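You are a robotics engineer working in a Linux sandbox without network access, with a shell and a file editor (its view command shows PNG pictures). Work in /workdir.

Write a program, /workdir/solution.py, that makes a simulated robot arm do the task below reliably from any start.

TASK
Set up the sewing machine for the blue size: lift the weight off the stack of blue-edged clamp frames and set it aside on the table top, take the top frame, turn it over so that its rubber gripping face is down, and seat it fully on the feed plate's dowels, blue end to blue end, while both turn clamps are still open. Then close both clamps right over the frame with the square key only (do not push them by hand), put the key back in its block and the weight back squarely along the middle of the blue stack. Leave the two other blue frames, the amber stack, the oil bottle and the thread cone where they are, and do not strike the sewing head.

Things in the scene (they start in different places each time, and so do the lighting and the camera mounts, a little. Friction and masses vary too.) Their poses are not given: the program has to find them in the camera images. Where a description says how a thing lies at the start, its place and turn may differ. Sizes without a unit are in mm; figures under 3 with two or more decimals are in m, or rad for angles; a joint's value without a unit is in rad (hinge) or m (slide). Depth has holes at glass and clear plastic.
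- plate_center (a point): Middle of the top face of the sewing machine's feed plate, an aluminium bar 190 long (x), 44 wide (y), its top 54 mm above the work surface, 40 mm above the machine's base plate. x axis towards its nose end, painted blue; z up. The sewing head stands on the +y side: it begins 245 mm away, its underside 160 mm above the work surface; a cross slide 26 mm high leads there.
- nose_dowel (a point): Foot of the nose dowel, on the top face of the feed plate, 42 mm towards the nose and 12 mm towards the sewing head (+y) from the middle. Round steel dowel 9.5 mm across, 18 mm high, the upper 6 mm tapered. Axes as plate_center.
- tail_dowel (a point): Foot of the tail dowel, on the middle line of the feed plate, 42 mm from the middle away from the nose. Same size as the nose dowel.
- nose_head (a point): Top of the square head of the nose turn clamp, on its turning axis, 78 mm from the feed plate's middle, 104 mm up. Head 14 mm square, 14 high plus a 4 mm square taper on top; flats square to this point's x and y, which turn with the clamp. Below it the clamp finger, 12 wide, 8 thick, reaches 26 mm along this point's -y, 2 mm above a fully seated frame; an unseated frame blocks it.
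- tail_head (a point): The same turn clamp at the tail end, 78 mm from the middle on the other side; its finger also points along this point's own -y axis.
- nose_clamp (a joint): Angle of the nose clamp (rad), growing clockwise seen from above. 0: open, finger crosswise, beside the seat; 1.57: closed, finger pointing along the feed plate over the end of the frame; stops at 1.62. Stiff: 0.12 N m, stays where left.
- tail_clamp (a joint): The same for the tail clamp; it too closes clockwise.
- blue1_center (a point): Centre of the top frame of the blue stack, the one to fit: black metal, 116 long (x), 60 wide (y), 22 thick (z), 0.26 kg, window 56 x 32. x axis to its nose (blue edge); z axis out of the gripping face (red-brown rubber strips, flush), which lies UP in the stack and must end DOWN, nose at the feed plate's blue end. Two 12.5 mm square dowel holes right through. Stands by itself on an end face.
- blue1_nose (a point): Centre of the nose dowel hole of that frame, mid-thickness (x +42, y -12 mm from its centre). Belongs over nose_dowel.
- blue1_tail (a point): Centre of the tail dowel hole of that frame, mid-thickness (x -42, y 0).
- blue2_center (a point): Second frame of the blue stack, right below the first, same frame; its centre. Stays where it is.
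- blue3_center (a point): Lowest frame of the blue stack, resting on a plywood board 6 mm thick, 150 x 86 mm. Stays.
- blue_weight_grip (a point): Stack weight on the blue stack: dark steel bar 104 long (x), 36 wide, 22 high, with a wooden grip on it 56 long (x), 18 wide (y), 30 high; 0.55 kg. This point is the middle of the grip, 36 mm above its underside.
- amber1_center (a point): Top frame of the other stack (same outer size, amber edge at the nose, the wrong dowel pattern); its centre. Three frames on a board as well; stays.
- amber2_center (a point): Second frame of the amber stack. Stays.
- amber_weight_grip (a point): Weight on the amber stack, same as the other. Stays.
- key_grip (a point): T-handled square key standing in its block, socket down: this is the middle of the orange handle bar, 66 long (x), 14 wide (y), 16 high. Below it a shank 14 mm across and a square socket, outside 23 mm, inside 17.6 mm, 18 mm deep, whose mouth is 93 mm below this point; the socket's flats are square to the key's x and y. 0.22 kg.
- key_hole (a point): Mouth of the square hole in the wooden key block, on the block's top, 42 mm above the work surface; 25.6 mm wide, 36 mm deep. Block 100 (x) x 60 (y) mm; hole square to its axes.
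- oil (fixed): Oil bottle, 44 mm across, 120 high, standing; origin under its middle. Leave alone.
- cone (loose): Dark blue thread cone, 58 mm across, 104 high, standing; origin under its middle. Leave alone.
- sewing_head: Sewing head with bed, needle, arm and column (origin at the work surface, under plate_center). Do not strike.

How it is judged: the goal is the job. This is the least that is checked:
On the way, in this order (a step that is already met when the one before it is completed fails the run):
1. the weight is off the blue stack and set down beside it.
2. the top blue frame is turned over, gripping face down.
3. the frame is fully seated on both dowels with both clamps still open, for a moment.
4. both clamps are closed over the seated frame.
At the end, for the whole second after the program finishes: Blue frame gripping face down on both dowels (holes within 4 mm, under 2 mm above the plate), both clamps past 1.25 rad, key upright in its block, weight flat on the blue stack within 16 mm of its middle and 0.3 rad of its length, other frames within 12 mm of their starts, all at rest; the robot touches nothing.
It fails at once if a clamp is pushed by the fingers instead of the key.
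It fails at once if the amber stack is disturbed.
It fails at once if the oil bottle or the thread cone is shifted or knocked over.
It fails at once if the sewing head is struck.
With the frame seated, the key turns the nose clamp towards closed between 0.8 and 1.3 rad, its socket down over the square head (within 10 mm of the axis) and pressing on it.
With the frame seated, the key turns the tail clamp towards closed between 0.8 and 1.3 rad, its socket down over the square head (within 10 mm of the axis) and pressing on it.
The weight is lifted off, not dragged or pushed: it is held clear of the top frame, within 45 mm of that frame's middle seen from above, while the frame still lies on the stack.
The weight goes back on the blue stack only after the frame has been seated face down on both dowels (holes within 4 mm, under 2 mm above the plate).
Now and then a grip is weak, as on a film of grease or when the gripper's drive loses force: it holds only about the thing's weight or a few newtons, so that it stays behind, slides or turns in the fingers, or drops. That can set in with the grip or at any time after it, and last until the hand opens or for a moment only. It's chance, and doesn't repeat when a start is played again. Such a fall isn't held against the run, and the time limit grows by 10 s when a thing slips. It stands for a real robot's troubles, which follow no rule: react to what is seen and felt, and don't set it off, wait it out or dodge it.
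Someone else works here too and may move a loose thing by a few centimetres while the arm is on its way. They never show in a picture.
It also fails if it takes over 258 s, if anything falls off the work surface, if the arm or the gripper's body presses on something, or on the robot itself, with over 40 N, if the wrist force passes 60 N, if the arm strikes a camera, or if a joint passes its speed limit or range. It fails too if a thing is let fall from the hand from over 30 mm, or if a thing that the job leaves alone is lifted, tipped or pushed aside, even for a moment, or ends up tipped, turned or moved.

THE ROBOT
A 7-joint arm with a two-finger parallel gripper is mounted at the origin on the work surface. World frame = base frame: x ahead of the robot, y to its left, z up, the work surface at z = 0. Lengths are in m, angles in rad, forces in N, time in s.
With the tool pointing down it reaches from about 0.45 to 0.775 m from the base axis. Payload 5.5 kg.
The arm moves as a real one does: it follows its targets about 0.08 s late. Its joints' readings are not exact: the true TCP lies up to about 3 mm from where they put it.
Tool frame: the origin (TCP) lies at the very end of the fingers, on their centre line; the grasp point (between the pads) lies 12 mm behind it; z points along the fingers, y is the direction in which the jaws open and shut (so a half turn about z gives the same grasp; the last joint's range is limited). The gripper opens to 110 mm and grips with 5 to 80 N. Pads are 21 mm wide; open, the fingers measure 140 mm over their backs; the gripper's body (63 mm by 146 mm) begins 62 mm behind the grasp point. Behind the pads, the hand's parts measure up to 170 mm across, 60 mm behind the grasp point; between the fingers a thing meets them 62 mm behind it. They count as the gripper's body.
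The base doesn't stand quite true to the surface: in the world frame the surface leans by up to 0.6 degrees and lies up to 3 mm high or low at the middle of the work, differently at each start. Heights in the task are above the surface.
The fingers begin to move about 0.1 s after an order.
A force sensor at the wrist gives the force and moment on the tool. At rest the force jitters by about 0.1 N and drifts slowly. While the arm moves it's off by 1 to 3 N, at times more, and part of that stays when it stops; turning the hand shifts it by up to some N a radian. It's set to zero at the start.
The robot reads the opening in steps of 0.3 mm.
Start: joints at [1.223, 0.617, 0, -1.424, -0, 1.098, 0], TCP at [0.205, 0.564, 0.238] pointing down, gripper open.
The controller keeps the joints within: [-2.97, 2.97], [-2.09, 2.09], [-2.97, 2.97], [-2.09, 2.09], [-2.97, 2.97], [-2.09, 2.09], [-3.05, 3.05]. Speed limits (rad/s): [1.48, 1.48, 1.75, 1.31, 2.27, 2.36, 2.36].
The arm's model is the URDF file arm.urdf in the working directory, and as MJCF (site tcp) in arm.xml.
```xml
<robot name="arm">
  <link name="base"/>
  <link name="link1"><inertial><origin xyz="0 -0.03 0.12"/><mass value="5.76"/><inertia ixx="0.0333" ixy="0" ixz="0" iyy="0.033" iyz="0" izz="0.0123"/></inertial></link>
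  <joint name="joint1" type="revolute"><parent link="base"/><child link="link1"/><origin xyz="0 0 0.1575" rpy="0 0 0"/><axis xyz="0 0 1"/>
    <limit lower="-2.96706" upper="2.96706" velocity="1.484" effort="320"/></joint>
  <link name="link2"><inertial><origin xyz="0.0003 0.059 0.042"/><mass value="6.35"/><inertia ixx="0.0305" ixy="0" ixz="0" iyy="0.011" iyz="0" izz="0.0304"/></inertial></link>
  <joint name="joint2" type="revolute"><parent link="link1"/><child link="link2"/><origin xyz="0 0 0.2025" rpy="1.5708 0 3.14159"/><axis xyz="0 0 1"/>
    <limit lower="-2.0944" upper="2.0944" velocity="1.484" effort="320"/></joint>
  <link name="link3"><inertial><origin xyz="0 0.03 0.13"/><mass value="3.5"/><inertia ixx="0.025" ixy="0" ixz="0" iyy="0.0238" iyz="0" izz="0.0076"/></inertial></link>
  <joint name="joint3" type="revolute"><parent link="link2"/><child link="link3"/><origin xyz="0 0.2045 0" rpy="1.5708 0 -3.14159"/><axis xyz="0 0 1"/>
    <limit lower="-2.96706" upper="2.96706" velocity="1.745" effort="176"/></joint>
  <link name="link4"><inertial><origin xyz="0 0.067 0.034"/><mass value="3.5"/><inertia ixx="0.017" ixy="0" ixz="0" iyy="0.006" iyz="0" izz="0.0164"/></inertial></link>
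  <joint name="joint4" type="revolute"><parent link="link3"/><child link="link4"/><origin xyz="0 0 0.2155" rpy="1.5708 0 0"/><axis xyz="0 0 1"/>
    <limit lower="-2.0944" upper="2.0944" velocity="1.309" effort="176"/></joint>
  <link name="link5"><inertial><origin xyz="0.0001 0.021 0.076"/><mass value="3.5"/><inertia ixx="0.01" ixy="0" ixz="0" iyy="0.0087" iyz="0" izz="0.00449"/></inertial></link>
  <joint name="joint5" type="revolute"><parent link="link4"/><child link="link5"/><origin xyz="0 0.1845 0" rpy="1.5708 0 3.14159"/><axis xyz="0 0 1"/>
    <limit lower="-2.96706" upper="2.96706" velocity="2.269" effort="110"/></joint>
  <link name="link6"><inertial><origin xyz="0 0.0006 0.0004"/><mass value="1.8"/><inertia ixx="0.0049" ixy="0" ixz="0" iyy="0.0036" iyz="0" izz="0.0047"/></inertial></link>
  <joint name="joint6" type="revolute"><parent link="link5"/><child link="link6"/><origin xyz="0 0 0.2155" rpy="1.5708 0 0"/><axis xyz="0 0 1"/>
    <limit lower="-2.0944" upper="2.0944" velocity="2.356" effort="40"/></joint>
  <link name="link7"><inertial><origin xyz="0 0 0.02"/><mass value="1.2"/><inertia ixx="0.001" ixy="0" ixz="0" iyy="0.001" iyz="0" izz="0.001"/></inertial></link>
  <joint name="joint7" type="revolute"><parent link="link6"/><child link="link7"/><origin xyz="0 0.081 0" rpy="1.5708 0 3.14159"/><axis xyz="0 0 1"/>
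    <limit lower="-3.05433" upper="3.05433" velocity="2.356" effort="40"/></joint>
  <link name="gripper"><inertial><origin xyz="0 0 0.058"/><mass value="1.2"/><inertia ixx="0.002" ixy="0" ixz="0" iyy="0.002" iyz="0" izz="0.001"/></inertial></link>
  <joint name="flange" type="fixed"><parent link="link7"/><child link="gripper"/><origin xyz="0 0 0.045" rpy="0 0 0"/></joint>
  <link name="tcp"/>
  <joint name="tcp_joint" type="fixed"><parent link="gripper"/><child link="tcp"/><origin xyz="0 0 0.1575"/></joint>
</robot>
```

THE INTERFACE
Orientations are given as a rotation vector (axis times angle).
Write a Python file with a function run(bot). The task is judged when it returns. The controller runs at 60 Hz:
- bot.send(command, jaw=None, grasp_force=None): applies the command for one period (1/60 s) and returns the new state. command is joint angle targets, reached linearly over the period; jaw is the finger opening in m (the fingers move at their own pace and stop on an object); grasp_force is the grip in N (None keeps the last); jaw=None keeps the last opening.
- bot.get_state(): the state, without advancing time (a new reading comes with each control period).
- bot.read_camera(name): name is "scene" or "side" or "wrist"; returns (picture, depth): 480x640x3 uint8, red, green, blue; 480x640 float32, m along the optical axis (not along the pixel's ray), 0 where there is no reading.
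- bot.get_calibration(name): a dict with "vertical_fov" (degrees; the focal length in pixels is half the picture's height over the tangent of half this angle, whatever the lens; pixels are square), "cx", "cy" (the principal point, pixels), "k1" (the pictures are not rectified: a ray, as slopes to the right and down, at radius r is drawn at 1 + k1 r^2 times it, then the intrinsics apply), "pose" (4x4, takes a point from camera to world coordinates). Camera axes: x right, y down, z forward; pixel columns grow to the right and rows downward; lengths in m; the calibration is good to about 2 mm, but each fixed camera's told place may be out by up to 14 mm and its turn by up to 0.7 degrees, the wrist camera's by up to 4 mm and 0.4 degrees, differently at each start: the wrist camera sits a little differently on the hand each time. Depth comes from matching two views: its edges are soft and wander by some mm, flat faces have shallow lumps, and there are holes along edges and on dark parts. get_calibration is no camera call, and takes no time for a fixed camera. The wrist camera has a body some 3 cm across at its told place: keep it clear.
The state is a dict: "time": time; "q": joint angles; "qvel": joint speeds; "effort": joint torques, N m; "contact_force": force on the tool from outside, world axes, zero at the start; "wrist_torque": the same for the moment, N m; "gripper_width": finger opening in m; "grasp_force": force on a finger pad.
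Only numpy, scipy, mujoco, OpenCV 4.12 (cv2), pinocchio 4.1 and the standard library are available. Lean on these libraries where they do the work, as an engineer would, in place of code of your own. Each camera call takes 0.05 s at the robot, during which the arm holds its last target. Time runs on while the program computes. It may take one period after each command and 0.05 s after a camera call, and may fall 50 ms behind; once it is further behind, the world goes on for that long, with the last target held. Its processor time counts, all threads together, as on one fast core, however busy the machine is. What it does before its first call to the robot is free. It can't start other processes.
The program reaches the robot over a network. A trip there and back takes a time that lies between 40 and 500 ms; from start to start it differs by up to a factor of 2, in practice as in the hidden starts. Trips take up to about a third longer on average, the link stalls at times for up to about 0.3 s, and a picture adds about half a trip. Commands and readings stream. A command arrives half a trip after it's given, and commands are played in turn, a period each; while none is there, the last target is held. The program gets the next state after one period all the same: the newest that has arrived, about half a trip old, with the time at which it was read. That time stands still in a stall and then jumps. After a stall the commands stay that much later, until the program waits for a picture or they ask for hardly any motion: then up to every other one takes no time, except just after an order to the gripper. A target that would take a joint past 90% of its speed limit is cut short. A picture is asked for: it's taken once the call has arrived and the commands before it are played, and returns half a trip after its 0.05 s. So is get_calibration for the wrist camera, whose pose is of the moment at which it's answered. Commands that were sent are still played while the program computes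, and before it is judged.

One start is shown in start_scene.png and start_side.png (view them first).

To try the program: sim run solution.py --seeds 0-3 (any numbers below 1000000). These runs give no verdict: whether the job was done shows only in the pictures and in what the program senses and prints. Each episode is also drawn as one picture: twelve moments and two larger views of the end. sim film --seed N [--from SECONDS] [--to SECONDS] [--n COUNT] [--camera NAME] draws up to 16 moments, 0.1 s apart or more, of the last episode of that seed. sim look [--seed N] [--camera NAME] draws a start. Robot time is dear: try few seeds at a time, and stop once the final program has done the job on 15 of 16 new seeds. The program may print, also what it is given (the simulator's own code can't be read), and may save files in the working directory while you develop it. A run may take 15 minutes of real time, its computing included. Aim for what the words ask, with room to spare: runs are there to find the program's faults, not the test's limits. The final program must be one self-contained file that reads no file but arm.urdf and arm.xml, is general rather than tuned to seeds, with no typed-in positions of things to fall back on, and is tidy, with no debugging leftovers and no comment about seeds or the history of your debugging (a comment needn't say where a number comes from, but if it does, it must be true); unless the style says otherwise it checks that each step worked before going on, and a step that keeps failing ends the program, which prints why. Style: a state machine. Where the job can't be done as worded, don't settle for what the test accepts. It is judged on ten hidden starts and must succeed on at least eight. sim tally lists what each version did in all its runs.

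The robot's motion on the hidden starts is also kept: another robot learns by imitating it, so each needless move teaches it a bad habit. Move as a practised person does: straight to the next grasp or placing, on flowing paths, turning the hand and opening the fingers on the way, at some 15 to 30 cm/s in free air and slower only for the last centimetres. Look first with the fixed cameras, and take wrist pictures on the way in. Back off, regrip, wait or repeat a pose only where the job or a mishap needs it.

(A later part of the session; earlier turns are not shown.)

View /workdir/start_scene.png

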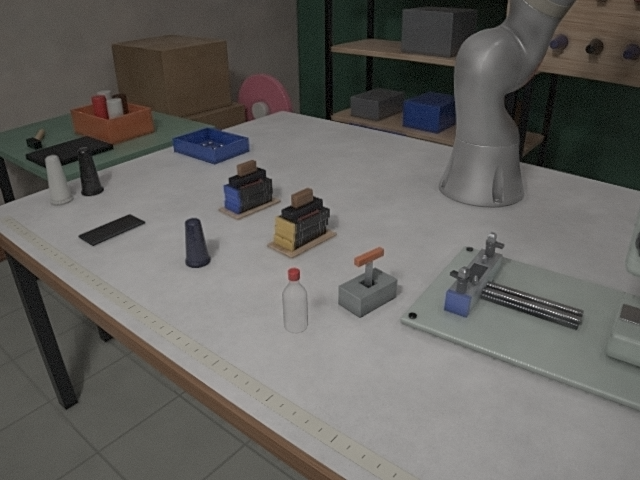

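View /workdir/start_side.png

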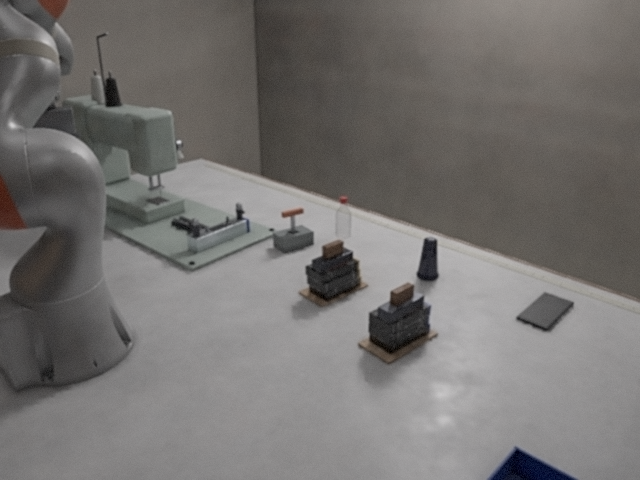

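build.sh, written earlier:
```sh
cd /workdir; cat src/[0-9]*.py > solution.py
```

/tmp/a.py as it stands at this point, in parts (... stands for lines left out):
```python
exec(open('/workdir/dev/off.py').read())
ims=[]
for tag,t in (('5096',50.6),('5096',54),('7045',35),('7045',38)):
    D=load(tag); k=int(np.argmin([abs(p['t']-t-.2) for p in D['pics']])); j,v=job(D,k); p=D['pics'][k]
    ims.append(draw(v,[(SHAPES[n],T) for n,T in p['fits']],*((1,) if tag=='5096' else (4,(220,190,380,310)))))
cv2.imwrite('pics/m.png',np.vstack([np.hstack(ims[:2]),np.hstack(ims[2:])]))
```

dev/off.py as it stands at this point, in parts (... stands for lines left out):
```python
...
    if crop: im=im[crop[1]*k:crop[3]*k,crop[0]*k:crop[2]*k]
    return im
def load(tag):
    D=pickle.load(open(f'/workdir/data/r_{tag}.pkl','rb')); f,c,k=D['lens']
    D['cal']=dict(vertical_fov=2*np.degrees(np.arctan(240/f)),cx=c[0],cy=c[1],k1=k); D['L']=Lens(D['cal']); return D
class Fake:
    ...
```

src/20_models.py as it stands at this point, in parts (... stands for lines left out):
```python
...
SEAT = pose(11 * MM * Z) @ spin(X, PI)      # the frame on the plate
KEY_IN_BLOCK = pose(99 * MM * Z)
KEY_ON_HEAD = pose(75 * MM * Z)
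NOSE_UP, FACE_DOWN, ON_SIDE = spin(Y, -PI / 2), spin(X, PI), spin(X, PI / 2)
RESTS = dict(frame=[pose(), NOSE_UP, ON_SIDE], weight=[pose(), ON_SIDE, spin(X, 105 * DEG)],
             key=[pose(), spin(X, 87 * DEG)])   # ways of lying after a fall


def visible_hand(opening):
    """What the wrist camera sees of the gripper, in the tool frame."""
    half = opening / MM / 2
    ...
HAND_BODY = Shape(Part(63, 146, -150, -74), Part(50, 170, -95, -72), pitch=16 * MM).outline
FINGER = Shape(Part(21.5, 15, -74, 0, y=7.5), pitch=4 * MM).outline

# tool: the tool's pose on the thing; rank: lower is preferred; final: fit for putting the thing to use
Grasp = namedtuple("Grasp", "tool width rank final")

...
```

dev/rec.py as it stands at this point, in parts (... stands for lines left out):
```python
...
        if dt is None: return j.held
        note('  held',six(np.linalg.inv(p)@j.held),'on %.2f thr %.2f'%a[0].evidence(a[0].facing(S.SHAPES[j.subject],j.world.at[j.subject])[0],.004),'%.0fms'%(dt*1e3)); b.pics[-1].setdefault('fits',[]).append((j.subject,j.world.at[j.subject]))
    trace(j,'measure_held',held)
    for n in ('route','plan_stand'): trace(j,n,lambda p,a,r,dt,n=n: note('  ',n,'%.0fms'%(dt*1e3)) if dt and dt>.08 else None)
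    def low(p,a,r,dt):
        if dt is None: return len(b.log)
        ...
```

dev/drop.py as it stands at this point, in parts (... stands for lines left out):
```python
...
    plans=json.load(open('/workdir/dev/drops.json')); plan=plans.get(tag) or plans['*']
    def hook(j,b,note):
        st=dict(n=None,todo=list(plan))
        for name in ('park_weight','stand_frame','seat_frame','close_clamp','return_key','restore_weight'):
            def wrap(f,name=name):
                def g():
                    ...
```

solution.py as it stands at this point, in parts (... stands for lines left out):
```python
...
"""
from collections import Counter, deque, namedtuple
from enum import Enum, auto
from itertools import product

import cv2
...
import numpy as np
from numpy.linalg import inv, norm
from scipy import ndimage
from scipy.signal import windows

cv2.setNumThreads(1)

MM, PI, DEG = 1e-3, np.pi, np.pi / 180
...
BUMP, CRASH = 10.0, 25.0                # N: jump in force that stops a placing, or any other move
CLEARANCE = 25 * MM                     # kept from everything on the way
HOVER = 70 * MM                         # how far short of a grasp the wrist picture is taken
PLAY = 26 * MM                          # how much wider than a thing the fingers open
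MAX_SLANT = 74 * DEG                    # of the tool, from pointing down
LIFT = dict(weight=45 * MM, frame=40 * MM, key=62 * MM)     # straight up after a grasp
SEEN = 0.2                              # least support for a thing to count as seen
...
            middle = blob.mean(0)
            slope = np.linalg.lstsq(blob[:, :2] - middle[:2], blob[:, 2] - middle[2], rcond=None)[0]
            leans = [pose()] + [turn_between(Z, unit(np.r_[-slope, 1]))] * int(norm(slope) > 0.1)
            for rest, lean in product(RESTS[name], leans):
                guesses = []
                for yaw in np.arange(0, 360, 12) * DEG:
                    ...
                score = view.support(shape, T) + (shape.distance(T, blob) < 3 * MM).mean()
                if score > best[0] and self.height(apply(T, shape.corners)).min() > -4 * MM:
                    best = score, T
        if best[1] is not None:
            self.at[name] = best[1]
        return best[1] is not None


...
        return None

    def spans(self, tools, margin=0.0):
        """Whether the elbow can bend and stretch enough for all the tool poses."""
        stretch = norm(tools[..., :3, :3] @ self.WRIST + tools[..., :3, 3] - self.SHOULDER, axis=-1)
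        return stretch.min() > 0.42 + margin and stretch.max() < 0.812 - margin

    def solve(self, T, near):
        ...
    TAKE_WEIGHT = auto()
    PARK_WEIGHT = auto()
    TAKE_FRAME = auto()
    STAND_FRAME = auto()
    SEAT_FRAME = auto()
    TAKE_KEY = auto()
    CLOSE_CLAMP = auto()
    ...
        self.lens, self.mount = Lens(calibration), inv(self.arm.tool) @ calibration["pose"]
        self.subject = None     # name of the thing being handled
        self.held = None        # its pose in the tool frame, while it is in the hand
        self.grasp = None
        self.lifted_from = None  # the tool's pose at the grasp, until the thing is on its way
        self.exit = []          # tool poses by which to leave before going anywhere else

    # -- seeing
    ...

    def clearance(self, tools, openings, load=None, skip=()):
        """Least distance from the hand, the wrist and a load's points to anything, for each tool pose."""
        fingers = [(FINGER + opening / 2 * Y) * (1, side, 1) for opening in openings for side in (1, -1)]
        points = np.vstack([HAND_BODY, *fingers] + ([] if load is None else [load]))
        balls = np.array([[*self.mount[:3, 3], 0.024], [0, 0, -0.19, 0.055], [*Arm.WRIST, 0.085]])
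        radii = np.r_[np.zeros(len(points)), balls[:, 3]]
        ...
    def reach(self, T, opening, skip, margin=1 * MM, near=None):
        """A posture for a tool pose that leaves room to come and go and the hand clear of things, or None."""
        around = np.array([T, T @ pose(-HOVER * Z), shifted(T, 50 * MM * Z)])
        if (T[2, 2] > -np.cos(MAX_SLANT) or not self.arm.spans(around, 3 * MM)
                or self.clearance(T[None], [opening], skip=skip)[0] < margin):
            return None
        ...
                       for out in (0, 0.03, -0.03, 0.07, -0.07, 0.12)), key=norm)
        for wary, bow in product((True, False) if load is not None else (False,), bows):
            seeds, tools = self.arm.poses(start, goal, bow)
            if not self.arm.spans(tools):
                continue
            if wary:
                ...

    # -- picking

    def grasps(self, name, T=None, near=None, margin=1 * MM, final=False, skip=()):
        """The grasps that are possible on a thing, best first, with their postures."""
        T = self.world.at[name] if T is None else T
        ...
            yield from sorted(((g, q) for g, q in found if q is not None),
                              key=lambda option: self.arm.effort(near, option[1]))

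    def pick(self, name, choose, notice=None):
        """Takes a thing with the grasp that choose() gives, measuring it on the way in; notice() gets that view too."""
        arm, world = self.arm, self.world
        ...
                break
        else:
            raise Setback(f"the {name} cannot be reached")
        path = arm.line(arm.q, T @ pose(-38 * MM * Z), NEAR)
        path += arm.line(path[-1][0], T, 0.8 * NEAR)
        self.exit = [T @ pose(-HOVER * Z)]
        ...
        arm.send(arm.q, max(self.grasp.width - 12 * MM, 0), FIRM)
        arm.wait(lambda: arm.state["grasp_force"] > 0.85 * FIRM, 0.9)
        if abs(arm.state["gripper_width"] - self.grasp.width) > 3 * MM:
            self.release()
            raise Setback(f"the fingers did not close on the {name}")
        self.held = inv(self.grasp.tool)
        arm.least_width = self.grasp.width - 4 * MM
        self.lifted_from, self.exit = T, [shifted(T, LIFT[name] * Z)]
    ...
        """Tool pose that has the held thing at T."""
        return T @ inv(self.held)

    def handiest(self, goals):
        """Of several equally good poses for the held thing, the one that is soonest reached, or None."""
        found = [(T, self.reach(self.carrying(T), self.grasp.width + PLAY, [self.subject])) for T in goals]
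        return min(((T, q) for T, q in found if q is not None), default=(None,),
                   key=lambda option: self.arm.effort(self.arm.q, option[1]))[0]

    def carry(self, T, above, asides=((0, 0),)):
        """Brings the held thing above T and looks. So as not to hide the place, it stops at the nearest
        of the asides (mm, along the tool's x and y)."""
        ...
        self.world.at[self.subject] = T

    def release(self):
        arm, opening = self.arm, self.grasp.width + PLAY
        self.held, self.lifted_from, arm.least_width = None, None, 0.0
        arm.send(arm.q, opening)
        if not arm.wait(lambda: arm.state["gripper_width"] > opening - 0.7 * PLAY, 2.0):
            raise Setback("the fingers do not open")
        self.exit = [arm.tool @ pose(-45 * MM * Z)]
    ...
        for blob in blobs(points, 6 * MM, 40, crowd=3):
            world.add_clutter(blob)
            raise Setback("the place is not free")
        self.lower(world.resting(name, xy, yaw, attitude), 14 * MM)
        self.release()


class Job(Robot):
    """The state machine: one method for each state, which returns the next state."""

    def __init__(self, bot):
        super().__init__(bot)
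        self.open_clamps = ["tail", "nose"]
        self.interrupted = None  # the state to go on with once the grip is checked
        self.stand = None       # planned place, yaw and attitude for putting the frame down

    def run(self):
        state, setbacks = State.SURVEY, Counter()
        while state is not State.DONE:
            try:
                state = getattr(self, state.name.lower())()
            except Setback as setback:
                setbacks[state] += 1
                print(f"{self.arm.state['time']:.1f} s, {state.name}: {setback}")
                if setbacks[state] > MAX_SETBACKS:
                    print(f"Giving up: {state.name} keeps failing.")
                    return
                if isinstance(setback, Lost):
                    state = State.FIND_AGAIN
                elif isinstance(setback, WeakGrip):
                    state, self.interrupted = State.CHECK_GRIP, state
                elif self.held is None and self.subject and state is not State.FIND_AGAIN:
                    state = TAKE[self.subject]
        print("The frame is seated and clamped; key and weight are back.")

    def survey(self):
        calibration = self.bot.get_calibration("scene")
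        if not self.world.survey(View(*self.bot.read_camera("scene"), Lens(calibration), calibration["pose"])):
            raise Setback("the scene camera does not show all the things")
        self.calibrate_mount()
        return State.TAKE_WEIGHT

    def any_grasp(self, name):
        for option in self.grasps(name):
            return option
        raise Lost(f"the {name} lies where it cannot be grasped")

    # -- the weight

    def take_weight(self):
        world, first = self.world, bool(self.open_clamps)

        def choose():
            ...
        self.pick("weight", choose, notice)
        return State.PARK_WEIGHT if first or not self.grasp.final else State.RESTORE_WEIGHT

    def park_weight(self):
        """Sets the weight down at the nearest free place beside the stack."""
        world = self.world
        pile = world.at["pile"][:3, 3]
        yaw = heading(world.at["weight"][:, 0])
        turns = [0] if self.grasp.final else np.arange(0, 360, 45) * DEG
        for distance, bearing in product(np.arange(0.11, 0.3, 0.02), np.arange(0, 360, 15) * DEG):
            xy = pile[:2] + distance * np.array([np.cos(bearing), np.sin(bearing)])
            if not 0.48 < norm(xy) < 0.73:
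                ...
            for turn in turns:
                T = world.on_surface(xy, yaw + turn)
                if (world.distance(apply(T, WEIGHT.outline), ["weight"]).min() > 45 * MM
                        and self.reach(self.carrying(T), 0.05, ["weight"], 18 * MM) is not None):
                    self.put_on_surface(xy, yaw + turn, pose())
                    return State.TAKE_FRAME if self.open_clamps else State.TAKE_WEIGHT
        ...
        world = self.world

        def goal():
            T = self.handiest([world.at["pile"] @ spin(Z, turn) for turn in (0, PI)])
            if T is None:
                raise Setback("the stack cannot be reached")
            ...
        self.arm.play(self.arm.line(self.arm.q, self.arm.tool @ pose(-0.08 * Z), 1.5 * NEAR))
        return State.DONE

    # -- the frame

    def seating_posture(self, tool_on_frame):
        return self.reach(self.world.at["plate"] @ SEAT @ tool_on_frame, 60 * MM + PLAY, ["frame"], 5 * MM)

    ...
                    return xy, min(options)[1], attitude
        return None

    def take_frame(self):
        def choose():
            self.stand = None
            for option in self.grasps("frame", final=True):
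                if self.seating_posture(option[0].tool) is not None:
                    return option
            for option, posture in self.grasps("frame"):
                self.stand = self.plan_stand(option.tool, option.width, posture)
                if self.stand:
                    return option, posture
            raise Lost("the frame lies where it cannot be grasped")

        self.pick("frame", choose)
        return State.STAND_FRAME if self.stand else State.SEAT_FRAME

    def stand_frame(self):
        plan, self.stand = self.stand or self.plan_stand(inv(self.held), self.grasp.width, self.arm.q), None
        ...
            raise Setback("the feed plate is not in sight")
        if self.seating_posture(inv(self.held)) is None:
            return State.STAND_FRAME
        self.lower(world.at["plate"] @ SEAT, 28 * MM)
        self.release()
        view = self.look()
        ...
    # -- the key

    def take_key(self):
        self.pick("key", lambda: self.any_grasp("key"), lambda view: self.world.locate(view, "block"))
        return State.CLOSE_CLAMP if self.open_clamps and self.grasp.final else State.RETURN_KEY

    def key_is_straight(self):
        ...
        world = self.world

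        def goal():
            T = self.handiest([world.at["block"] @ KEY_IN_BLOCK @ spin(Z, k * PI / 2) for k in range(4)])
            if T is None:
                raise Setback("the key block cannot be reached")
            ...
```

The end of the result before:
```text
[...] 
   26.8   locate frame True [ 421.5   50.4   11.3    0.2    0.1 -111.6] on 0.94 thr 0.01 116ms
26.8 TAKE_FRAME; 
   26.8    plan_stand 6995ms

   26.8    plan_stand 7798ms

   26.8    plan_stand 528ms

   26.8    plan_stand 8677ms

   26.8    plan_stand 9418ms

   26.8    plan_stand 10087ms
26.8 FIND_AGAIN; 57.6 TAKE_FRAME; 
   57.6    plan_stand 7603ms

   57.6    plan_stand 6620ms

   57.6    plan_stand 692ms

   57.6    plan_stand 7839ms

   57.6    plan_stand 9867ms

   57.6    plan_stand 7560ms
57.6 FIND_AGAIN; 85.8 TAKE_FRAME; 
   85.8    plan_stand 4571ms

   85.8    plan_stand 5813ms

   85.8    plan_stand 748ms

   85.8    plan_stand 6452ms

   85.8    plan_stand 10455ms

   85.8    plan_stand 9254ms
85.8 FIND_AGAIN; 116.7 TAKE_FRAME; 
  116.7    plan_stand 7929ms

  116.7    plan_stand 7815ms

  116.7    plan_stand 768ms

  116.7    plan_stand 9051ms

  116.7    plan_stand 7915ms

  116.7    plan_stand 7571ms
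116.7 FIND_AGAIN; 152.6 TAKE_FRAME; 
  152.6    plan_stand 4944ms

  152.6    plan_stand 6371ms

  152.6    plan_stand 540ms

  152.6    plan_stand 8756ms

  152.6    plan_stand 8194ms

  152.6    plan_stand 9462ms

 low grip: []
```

```bash
cd /workdir; mkdir -p keep; for t in 5096 6425 7045 3765; do cp data/r_$t.pkl data/r_d$t.pkl; mv data/r_d$t.pkl keep/; done; sed -i "s#open(f'/workdir/data/r_{tag}.pkl','rb')#open(f'/workdir/{\"keep\" if tag[0] in \"de\" else \"data\"}/r_{tag}.pkl','rb')#" dev/off.py; cat > /tmp/a.py <<'E'
exec(open('/workdir/dev/off.py').read())
ims=[]
for tag,t in (('d5096',10.9),('d6425',19.2),('d7045',26.8),('d3765',34.1)):
    D=load(tag); k=int(np.argmin([abs(p['t']-t-.1) for p in D['pics']])); j,v=job(D,k); p=D['pics'][k]; print(tag,k)
    ims.append(cv2.resize(draw(v,[(SHAPES[n],T) for n,T in p['fits'][-1:]],3),None,fx=.5,fy=.5,interpolation=cv2.INTER_AREA))
cv2.imwrite('pics/m.png',np.vstack([np.hstack(ims[:2]),np.hstack(ims[2:])]))
E
python3 /tmp/a.py
```

View /workdir/pics/m.png

```text
d5096 4
d6425 6
d7045 8
d3765 11
```

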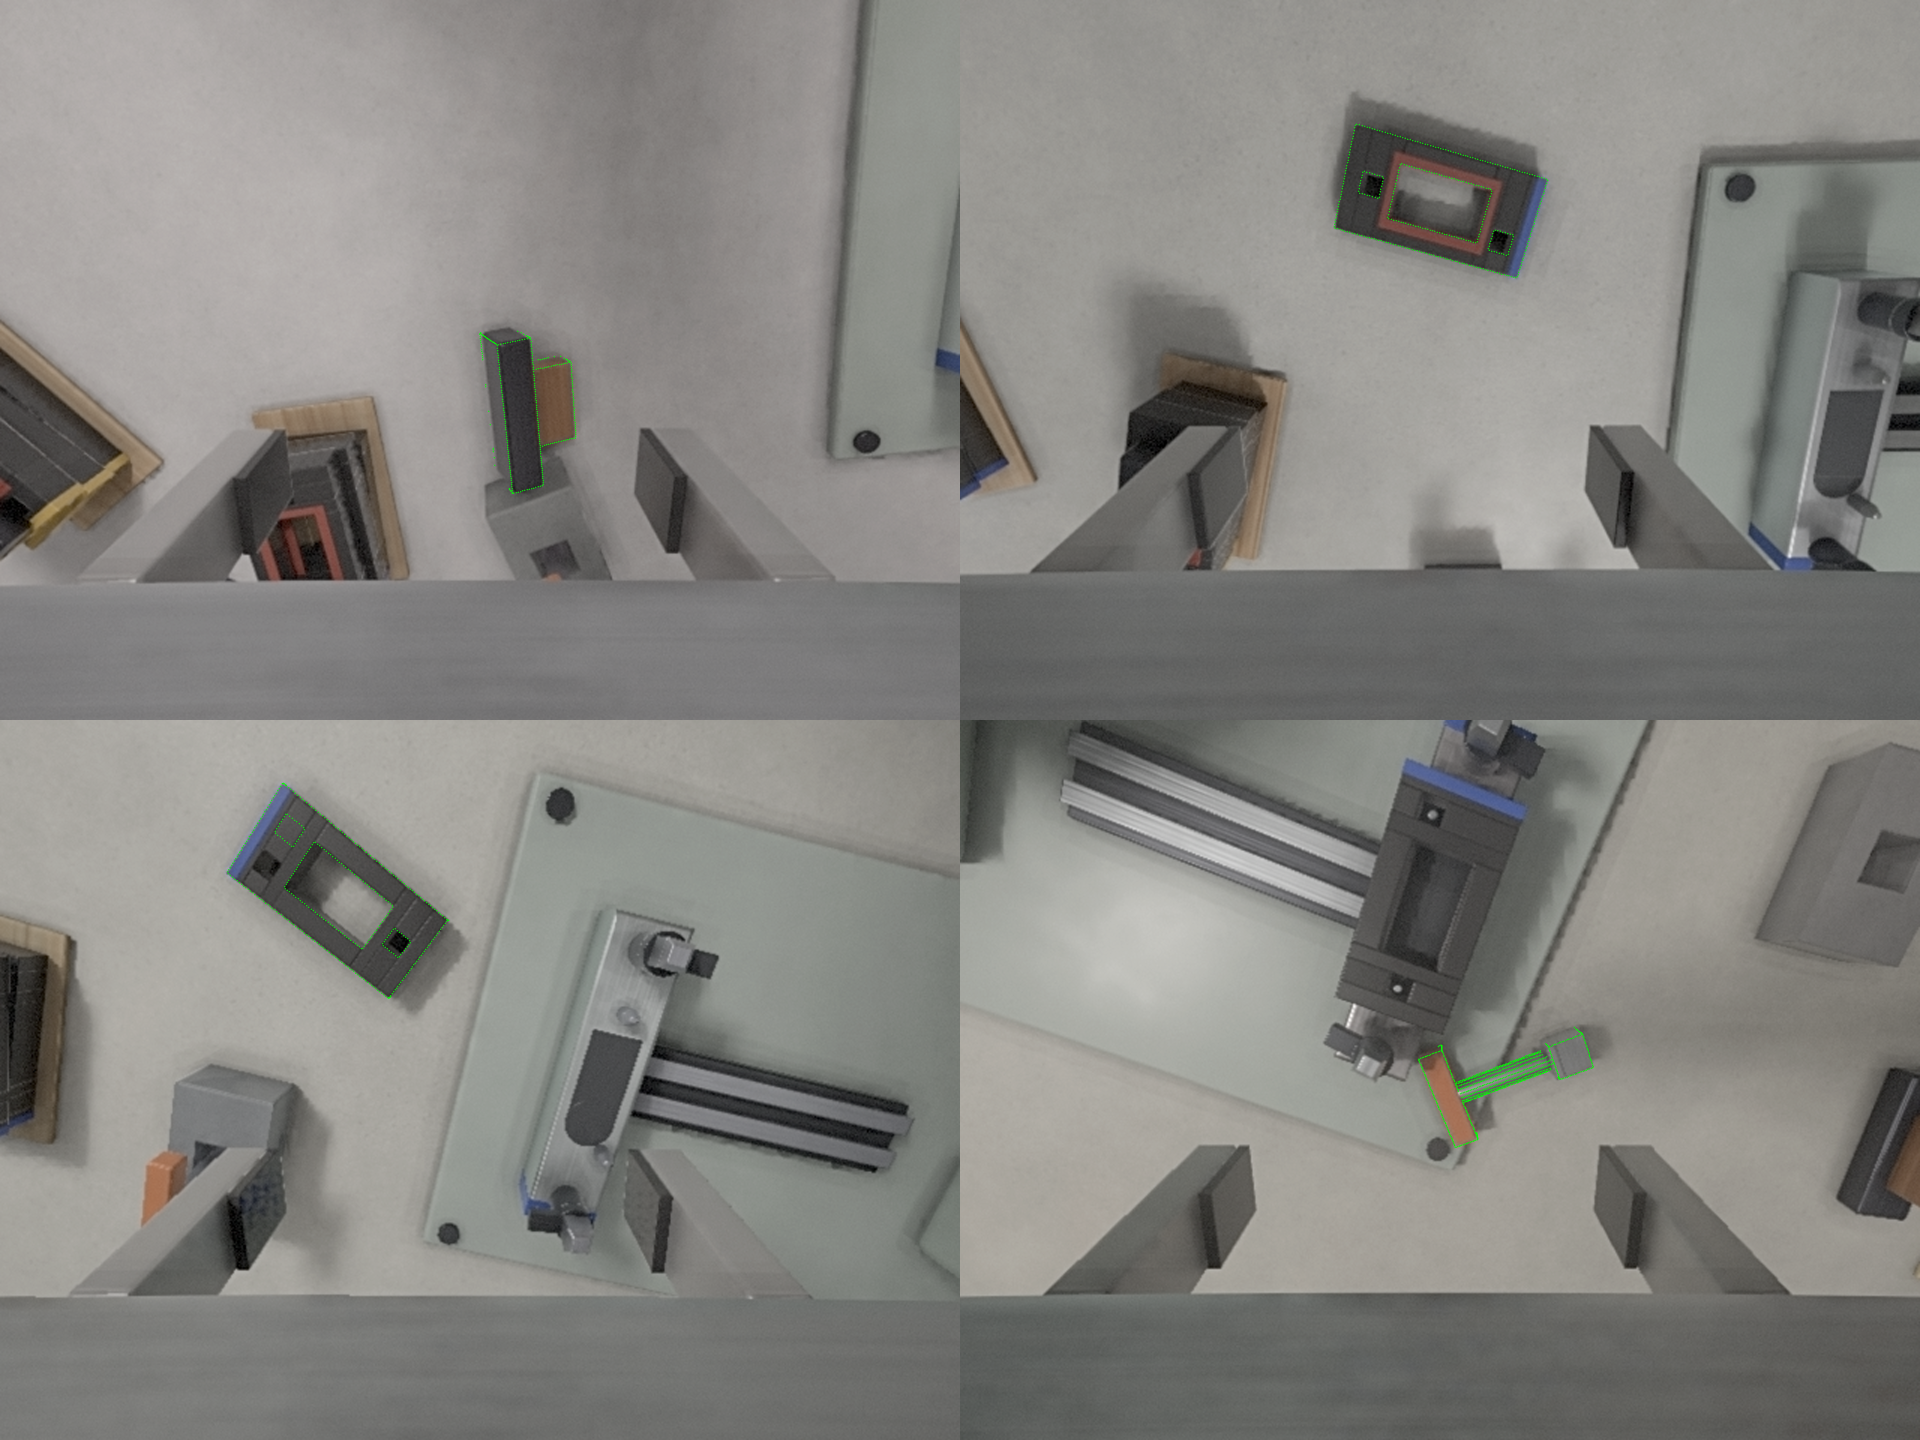

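```bash
cd /workdir; python3 - <<'E'
exec(open('/workdir/dev/ed.py').read())
between('20','NOSE_UP, FACE_DOWN','def visible_hand','''NOSE_UP, FACE_DOWN = spin(Y, -PI / 2), spin(X, PI)

# Attitudes in which a thing can be taken for its use, and the others in which it can rest.
READY = dict(frame=[NOSE_UP, FACE_DOWN], weight=[pose()], key=[pose()])
FALLEN = dict(frame=[pose(), spin(X, PI / 2), spin(X, -PI / 2), inv(NOSE_UP)],
              weight=[spin(X, 106 * DEG), spin(X, -106 * DEG)], key=[spin(X, 87 * DEG), spin(X, -87 * DEG)])


''')
s=open(p+'20_models.py').read(); s=s[:s.index('# tool: the tool')]+'''
def hand_points(opening):
    return np.vstack([HAND_BODY, FINGER + opening / 2 * Y, -(FINGER + opening / 2 * Y) * (-1, 1, -1)])


# ---------------------------------------------------------------- grasps

# tool: the tool's pose on the thing; rank: lower is preferred; final: fit for putting the thing to use
Grasp = namedtuple("Grasp", "tool width opening rank final")


def grasp(point, approach, jaws, width, rank, final, play=26):
    """Grasp with the middle of the pads at a point; the fingers open wider by the play (mm)."""
    R = np.c_[np.cross(jaws, approach), jaws, approach]
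    return Grasp(pose(np.array(point) * MM + 12 * MM * approach, R), width * MM, (width + play) * MM, rank, final)


def frame_grasps():
    """Across the width, from either face, slanted so that two of them make up a half turn."""
    for face, end, side in product((1, -1), repeat=3):
        for rank, (slant, shift) in enumerate([(30, 0), (25, 6), (20, 14)]):
            approach = -np.array([end * np.sin(slant * DEG), 0, face * np.cos(slant * DEG)])
            camera_facing = side == -face * end
            yield grasp((end * shift, 0, 7 * face), approach, side * Y, 60,
                        rank + 3 * (end < 0) + 6 * (not camera_facing), face < 0)


def handle_grasps(height, width):
    return [grasp((0, 0, height), -Z, side * Y, width, 0, True) for side in (1, -1)]


def rescue_grasps(shape, *necks):
    """Grasps from all round for a fallen thing; a neck is a point, a jaw axis and the width there."""
    for (order, (point, jaws, width)), angle, shy, side in product(
            enumerate(necks), np.arange(0, 360, 15) * DEG, (0, 4, 8, 12), (1, -1)):
        approach = apply(spin(jaws, angle), np.roll(jaws, 1))
        option = grasp(point - shy * approach, approach, side * jaws, width, 20 + order + shy // 4, False, play=16)
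        if shape.distance(pose(), apply(option.tool, hand_points(option.width + 8 * MM))).min() > 2.5 * MM:
            yield option


GRASPS = dict(
    frame=[*frame_grasps(), *rescue_grasps(FRAME, ((0, 0, 0), Y, 60), *[((0, y, 0), Z, 22) for y in (20, -20)],
                                           *[((x, 0, 0), Y, 60) for x in (30, -30)])],
    weight=[*handle_grasps(38, 18), *rescue_grasps(WEIGHT, ((0, 0, 38), Y, 18), ((0, 0, 38), X, 56),
                                                   ((0, 0, 11), Y, 36), ((0, 0, 26), Z, 52))],
    key=[*handle_grasps(0, 14), *rescue_grasps(KEY, ((0, 0, 0), Y, 14), ((0, 0, -32), X, 14),
                                               ((0, 0, 0), X, 66), ((0, 0, -55), X, 14))])


def from_above(tool, slant=MAX_SLANT):
    return tool[..., 2, 2] < -np.cos(slant)


def rights(name, option):
    """Whether a grasp can put the thing down in an attitude in which it is ready for use."""
    return any(from_above(attitude @ option.tool, 62 * DEG) and abs((attitude @ option.tool)[2, 1]) < 0.1
               for attitude in READY[name])


'''
s=s.replace("FINGER + opening / 2 * Y, -(FINGER + opening / 2 * Y) * (-1, 1, -1)]","*[(FINGER + opening / 2 * Y) * (1, side, 1) for side in (1, -1)]]")
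open(p+'20_models.py','w').write(s)
sub('00','PLAY = 26 * MM                          # how much wider than a thing the fingers open\n','')
sub('00','from itertools import product','from itertools import islice, product')
sub('40','product(RESTS[name], leans)','product(READY[name][:1] + FALLEN[name][:2], leans)')
sub('40','''        if best[1] is not None:
            self.at[name] = best[1]
        return best[1] is not None''','''        if best[1] is None:
            return False
        self.at[name] = best[1]
        if name == "frame":
            self.orient_frame(view)
        return True''')
sub('50','''        """Whether the elbow can bend and stretch enough for all the tool poses."""''','''        """Whether the elbow can bend and stretch enough, for each tool pose."""''')
sub('50','return stretch.min() > 0.42 + margin and stretch.max() < 0.812 - margin','return (stretch > 0.42 + margin) & (stretch < 0.812 - margin)')
sub('60','''        fingers = [(FINGER + opening / 2 * Y) * (1, side, 1) for opening in openings for side in (1, -1)]
        points = np.vstack([HAND_BODY, *fingers] + ([] if load is None else [load]))''','''        points = np.vstack([hand_points(opening) for opening in openings] + ([] if load is None else [load]))''')
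sub('60','''        if (T[2, 2] > -np.cos(MAX_SLANT) or not self.arm.spans(around, 3 * MM)''','''        if (not from_above(T) or not self.arm.spans(around, 3 * MM).all()''')
sub('60','if not self.arm.spans(tools):','if not self.arm.spans(tools).all():')
between('60','    def grasps(self','    def pick(self','''    def possible(self, options, T=None, near=None, margin=1 * MM):
        """Those of the grasps that can be made on the subject, best first, with their postures."""
        T = self.world.at[self.subject] if T is None else T
        near = self.arm.q if near is None else near
        options = [g for g in options if from_above(T @ g.tool) and not any(g is other for other in self.failed)]
        for rank in sorted({g.rank for g in options}):
            found = [(g, self.reach(T @ g.tool, g.opening, [self.subject], margin, near))
                     for g in options if g.rank == rank]
            yield from sorted(((g, q) for g, q in found if q is not None),
                              key=lambda option: self.arm.effort(near, option[1]))

''')
between('60','    def pick(self','        path = arm.line(arm.q, T @ pose(-38','''    def pick(self, choose, notice=None):
        """Takes the subject with the grasp that choose() gives, measuring it on the way in.
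        notice() gets that view too."""
        arm, world, name = self.arm, self.world, self.subject
        for _ in range(3):
            self.grasp, posture = choose()
            expected = world.at[name] @ self.grasp.tool
            try:
                self.travel(expected @ pose(-HOVER * Z), self.grasp.opening, posture)
            except Setback:
                self.failed.append(self.grasp)
                raise
            view = self.look()
            if notice:
                notice(view)
            if not world.locate(view, name, tilt=0.3 if self.grasp.rank < RESCUE else 2.0):
                raise Lost("it is not where it was")
            if name == "frame":
                world.orient_frame(view)
            T = world.at[name] @ self.grasp.tool
            if (norm((T - expected)[:3, 3]) < 0.05 and norm((T - expected)[:3, :3]) < 0.7
                    and arm.ik(T, arm.q) is not None
                    and self.clearance(T[None], [self.grasp.opening], skip=[name])[0] > 0.5 * MM):
                break
        else:
            raise Setback(f"the {name} cannot be reached")
''')
sub('20','20 + order + shy // 4, False, play=16)','RESCUE + order + shy // 4, False, 16)')
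sub('20','Grasp = namedtuple("Grasp", "tool width opening rank final")\n','Grasp = namedtuple("Grasp", "tool width opening rank final")\nRESCUE = 20     # rank from which grasps serve only for fallen things\n')
sub('60','''            self.release()
            raise Setback(f"the fingers did not close on the {name}")
        self.held = inv(self.grasp.tool)''','''            self.release()
            raise Setback(f"the fingers did not close on the {name}")
        self.held, self.failed = inv(self.grasp.tool), []''')
sub('60','''        self.grasp = None
''','''        self.grasp = None
        self.failed = []        # grasps to which no way was found
''')
between('60','    def handiest(self','    def carry(self','''    def handiest(self, goals, option):
        """Of equally good poses for the subject in a grasp, the one that is soonest reached, or None."""
        found = [(T, self.reach(T @ option.tool, option.opening, [self.subject])) for T in goals]
        return min(((T, q) for T, q in found if q is not None), default=(None,),
                   key=lambda found: self.arm.effort(self.arm.q, found[1]))[0]

    def hold(self):
        """The present grasp, as last measured."""
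        return self.grasp._replace(tool=inv(self.held))

''')
sub('60','''        arm, opening = self.arm, self.grasp.width + PLAY
''','''        arm, width, opening = self.arm, self.grasp.width, self.grasp.opening
''')
sub('60','> opening - 0.7 * PLAY, 2.0)','> width + 0.3 * (opening - width), 2.0)')
sub('60','''        self.lower(world.resting(name, xy, yaw, attitude), 14 * MM)
        self.release()

''','''        self.lower(world.resting(name, xy, yaw, attitude), 14 * MM)
        self.release()

    def plan_rest(self, option, posture, attitudes, onward, goal):
        """Place, yaw and attitude in which to put the subject down from a grasp, on the way to a goal,
        so that one of the onward grasps can be made; None if there is none."""
        arm, world, name = self.arm, self.world, self.subject
        spots = np.array([r * np.array([np.cos(a), np.sin(a)])
                          for r in np.arange(0.32, 0.72, 0.02) for a in np.arange(-70, 30, 3) * DEG])
        spots = spots[world.distance(np.c_[spots, np.full(len(spots), 0.01)], [name]) > 0.085]
        spots = spots[np.argsort(norm(spots - world.at[name][:2, 3], axis=1) + norm(spots - goal[:2, 3], axis=1))]
        for attitude, bearings in product(attitudes, ([90, 70, 110], [10, 50, 130, 170])):
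            lying = world.resting(name, np.zeros(2), 0, attitude)
            margin = CLEARANCE if attitude is NOSE_UP else 1 * MM

            def fits(g):
                tool = lying @ g.tool
                return from_above(tool) and self.clearance(tool[None], [g.opening], skip=world.at)[0] > margin

            follow_ups = list(islice(filter(fits, sorted(onward, key=lambda g: g.rank)), 8)) if fits(option) else []
            if not follow_ups:
                continue
            yaws = heading(spots.T)[:, None] + np.outer([1, -1], bearings).ravel() * DEG
            places = np.tile(pose(), (*yaws.shape, 1, 1))
            places[..., :3, :3] = Rotation.from_euler("z", yaws.reshape(-1, 1)).as_matrix().reshape(*yaws.shape, 3, 3)
            places[..., :2, 3] = spots[:, None]
            likely = self.roomy(places @ lying @ option.tool)
            likely[likely] = np.any([self.roomy(places[likely] @ lying @ g.tool) for g in follow_ups[:3]], axis=0)
            for spot in np.flatnonzero(likely.any(1))[:36:3]:
                plans = []
                for yaw in yaws[spot, likely[spot]]:
                    T = world.resting(name, spots[spot], yaw, attitude)
                    put = self.reach(T @ option.tool, option.opening, [name], margin, posture)
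                    for again, taken in () if put is None else islice(self.possible(follow_ups, T, put, margin), 1):
                        plans.append((arm.effort(posture, put) + arm.effort(put, taken) + again.rank, yaw))
                if plans:
                    return spots[spot], min(plans)[1], attitude
        return None

    def roomy(self, tools):
        """Quick test of many tool poses for reach and for room about the hand."""
        ok = self.arm.spans(tools, 15 * MM)
        if ok.any():
            body = tools[ok][:, None, :3, 3] - tools[ok][:, None, :3, 2] * np.array([[0.08], [0.15]])
            ok[ok] = self.world.distance(body, [self.subject]).min(1) > 0.08
        return ok

''')
sub('00','from scipy.signal import windows\n','from scipy.signal import windows\nfrom scipy.spatial.transform import Rotation\n')
sub('60','    STAND_FRAME = auto()\n','    PUT_DOWN = auto()       # to be taken another way: this is how the frame is turned over\n')
sub('60','self.stand = None       # planned place, yaw and attitude for putting the frame down','self.rest = None        # planned place, yaw and attitude for PUT_DOWN')
between('60','    def any_grasp(self','    def park_weight','''    # -- choosing grasps

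    def key_goals(self):
        return [self.world.at["block"] @ KEY_IN_BLOCK @ spin(Z, quarter * PI / 2) for quarter in range(4)]

    def can_seat(self, option):
        return self.handiest([self.world.at["plate"] @ SEAT], option, 5 * MM) is not None

    def final_grasps(self):
        """The grasps with which the subject can be put to its use."""
        return [g for g in GRASPS[self.subject] if g.final and (self.subject != "frame" or self.can_seat(g))]

    def plan_standing(self, option, posture):
        """Where to put the frame down so that it can be taken from its back and seated."""
        return self.plan_rest(option, posture, READY["frame"], self.final_grasps(), self.world.at["plate"])

    def plan_clearing(self, option, posture):
        """Where to lay a thing that cannot be righted from where it is."""
        name = self.subject
        onward = [g for g in GRASPS[name] if rights(name, g)]
        return self.plan_rest(option, posture, FALLEN[name], onward, self.world.at[name])

    def choose_grasp(self, near=None):
        """A grasp for using the subject; else one for righting it; else one for moving it to where it can be."""
        name, self.rest = self.subject, None
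        for found in self.possible(self.final_grasps(), near=near):
            return found
        for option, posture in islice(self.possible([g for g in GRASPS[name] if rights(name, g)]), 8):
            self.rest = self.plan_standing(option, posture) if name == "frame" else None
            if self.rest or name == "weight" or name == "key" and self.handiest(self.key_goals(), option) is not None:
                return option, posture
        for option, posture in islice(self.possible(GRASPS[name]), 8):
            self.rest = self.plan_clearing(option, posture)
            if self.rest:
                return option, posture
        raise Lost(f"the {name} lies where it cannot be grasped")

    def put_down(self):
        hold, plan, self.rest = self.hold(), self.rest, None
        if plan is None and self.subject == "frame":
            plan = self.plan_standing(hold, self.arm.q)
        plan = plan or self.plan_clearing(hold, self.arm.q)
        if plan is None:
            raise Setback(f"there is no place to put the {self.subject} down")
        self.put_on_surface(*plan)
        return TAKE[self.subject]

    # -- the weight

    def take_weight(self):
        world, first, near = self.world, bool(self.open_clamps), None
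        if first:       # turn the hand as it will be needed for the frame
            self.subject = "frame"
            grasps = [g for g in GRASPS["frame"] if g.rank < RESCUE]
            near = next(self.possible(grasps, margin=-np.inf), (None, None))[1]

        def notice(view):
            if not first:
                world.locate(view, "pile")
            elif world.locate(view, "frame"):
                world.at["pile"] = world.at["frame"] @ pose(-11 * MM * Z)
                world.locate(view, "amber")

        self.subject = "weight"
        self.pick(lambda: self.choose_grasp(near), notice)
        if self.rest:
            return State.PUT_DOWN
        return State.PARK_WEIGHT if first or not self.grasp.final else State.RESTORE_WEIGHT

''')
sub('60','def handiest(self, goals, option):','def handiest(self, goals, option, margin=1 * MM):')
sub('60','option.opening, [self.subject])) for T in goals]','option.opening, [self.subject], margin)) for T in goals]')
sub('60','self.reach(self.carrying(T), 0.05, ["weight"], 18 * MM)','self.reach(self.carrying(T), self.grasp.opening, ["weight"], margin)')
sub('60','''        turns = [0] if self.grasp.final else np.arange(0, 360, 45) * DEG
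''','''        turns, margin = ([0], 18 * MM) if self.grasp.final else (np.arange(0, 360, 45) * DEG, 1 * MM)
''')
sub('60','for turn in (0, PI)])','for turn in (0, PI)], self.hold())')
between('60','    def seating_posture','        self.lower(world.at["plate"] @ SEAT','''    def take_frame(self):
        self.subject = "frame"
        self.pick(self.choose_grasp)
        return State.PUT_DOWN if self.rest else State.SEAT_FRAME

    def seat_frame(self):
        world = self.world
        if not self.can_seat(self.hold()):
            return State.PUT_DOWN
        view = self.carry(world.at["plate"] @ SEAT, 62 * MM, [(0, 80), (0, -80)])
        if not world.locate(view, "plate", 35 * MM, 6 * DEG, tilt=0.3):
            raise Setback("the feed plate is not in sight")
        if not self.can_seat(self.hold()):
            return State.PUT_DOWN
''')
sub('60','''        self.pick("key", lambda: self.any_grasp("key"), lambda view: self.world.locate(view, "block"))
''','''        self.subject = "key"
        self.pick(self.choose_grasp, lambda view: self.world.locate(view, "block"))
        if self.rest:
            return State.PUT_DOWN
''')
sub('60','self.handiest([world.at["block"] @ KEY_IN_BLOCK @ spin(Z, k * PI / 2) for k in range(4)])','self.handiest(self.key_goals(), self.hold())')
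sub('60','    # -- the frame\n\n','    # -- the frame\n\n')
s=open('/workdir/dev/rec.py').read().replace("'plan_stand'","'choose_grasp'"); open('/workdir/dev/rec.py','w').write(s)
s=open('/workdir/dev/drop.py').read().replace("'stand_frame'","'put_down'"); open('/workdir/dev/drop.py','w').write(s)
E
bash dev/build.sh; cat > /tmp/a.py <<'E'
import time; t=time.time()
exec(open('/workdir/dev/off.py').read()); print('import',time.time()-t,{k:len(v) for k,v in GRASPS.items()})
for tag,k in (('d5096',4),('d6425',6),('d7045',8),('d3765',11),('d6425',3),('d7045',3),('d3765',3),('d3765',5)):
    D=load(tag); j,v=job(D,k); j.held=None; p=D['pics'][k]
    if k in(3,5): j.subject='frame'; j.world.at['weight']=j.world.resting('weight',p['fits'][0][1][:2,3] if k==3 else j.world.at['weight'][:2,3],heading(j.world.at['weight'][:,0]),pose())
    else:
        for n,T in p['fits'][:-1]: j.world.at[n]=T
        j.world.search(v,j.subject)
    t=time.time()
    try: g,q=j.choose_grasp(); print(tag,k,j.subject,g.rank,g.width,g.final,q/DEG,j.rest and (j.rest[0]*1e3,round(j.rest[1]/DEG),six(j.rest[2])[3:]),round(time.time()-t,2))
    except Setback as e: print(tag,e,time.time()-t)
E
OMP_NUM_THREADS=1 python3 /tmp/a.py
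```

```text
import 2.8671226501464844 {'frame': 876, 'weight': 562, 'key': 540}
d5096 4 weight 26 0.052000000000000005 False [  4.2  53.6   0.  -89.1 -25.1  41.9  25.3] (array([519.7,  18.1]), 112, array([106.,   0.,   0.])) 0.12
d6425 6 frame 0 0.06 False [  14.4   49.1    0.  -112.2  -37.9   42.4  157. ] (array([399.8,  14. ]), 92, array([  0., -90.,   0.])) 0.13
d7045 8 frame 3 0.06 True [  20.5   52.4    0.  -102.4  -28.9   49.9  155.7] (array([418.4,  36.6]), -85, array([180.,   0.,   0.])) 0.06
d3765 11 key 23 0.014 False [  19.2   46.4    0.  -104.9    0.2   28.8   63.3] (array([475.3,  66.8]), -62, array([-87.,   0.,   0.])) 0.19
d6425 3 frame 0 0.06 False [-30.   67.6   0.  -55.3 -17.   82.2 150.1] (array([459.7,  16.1]), 72, array([  0., -90.,   0.])) 0.12
d7045 3 frame 0 0.06 False [ -2.4  69.3 -23.6 -55.9  14.5  87.3 160.4] (array([409.2, -94.5]), 77, array([  0., -90.,   0.])) 0.14
d3765 3 frame 0 0.06 False [-15.6  63.6   0.  -64.1 -15.6  79.2 155.5] (array([416.9, -51.2]), -117, array([  0., -90.,   0.])) 0.19
d3765 5 frame 0 0.06 False [-15.5  63.6   0.  -64.  -15.6  79.2 155.4] (array([416.9, -51.2]), -117, array([  0., -90.,   0.])) 0.17
```

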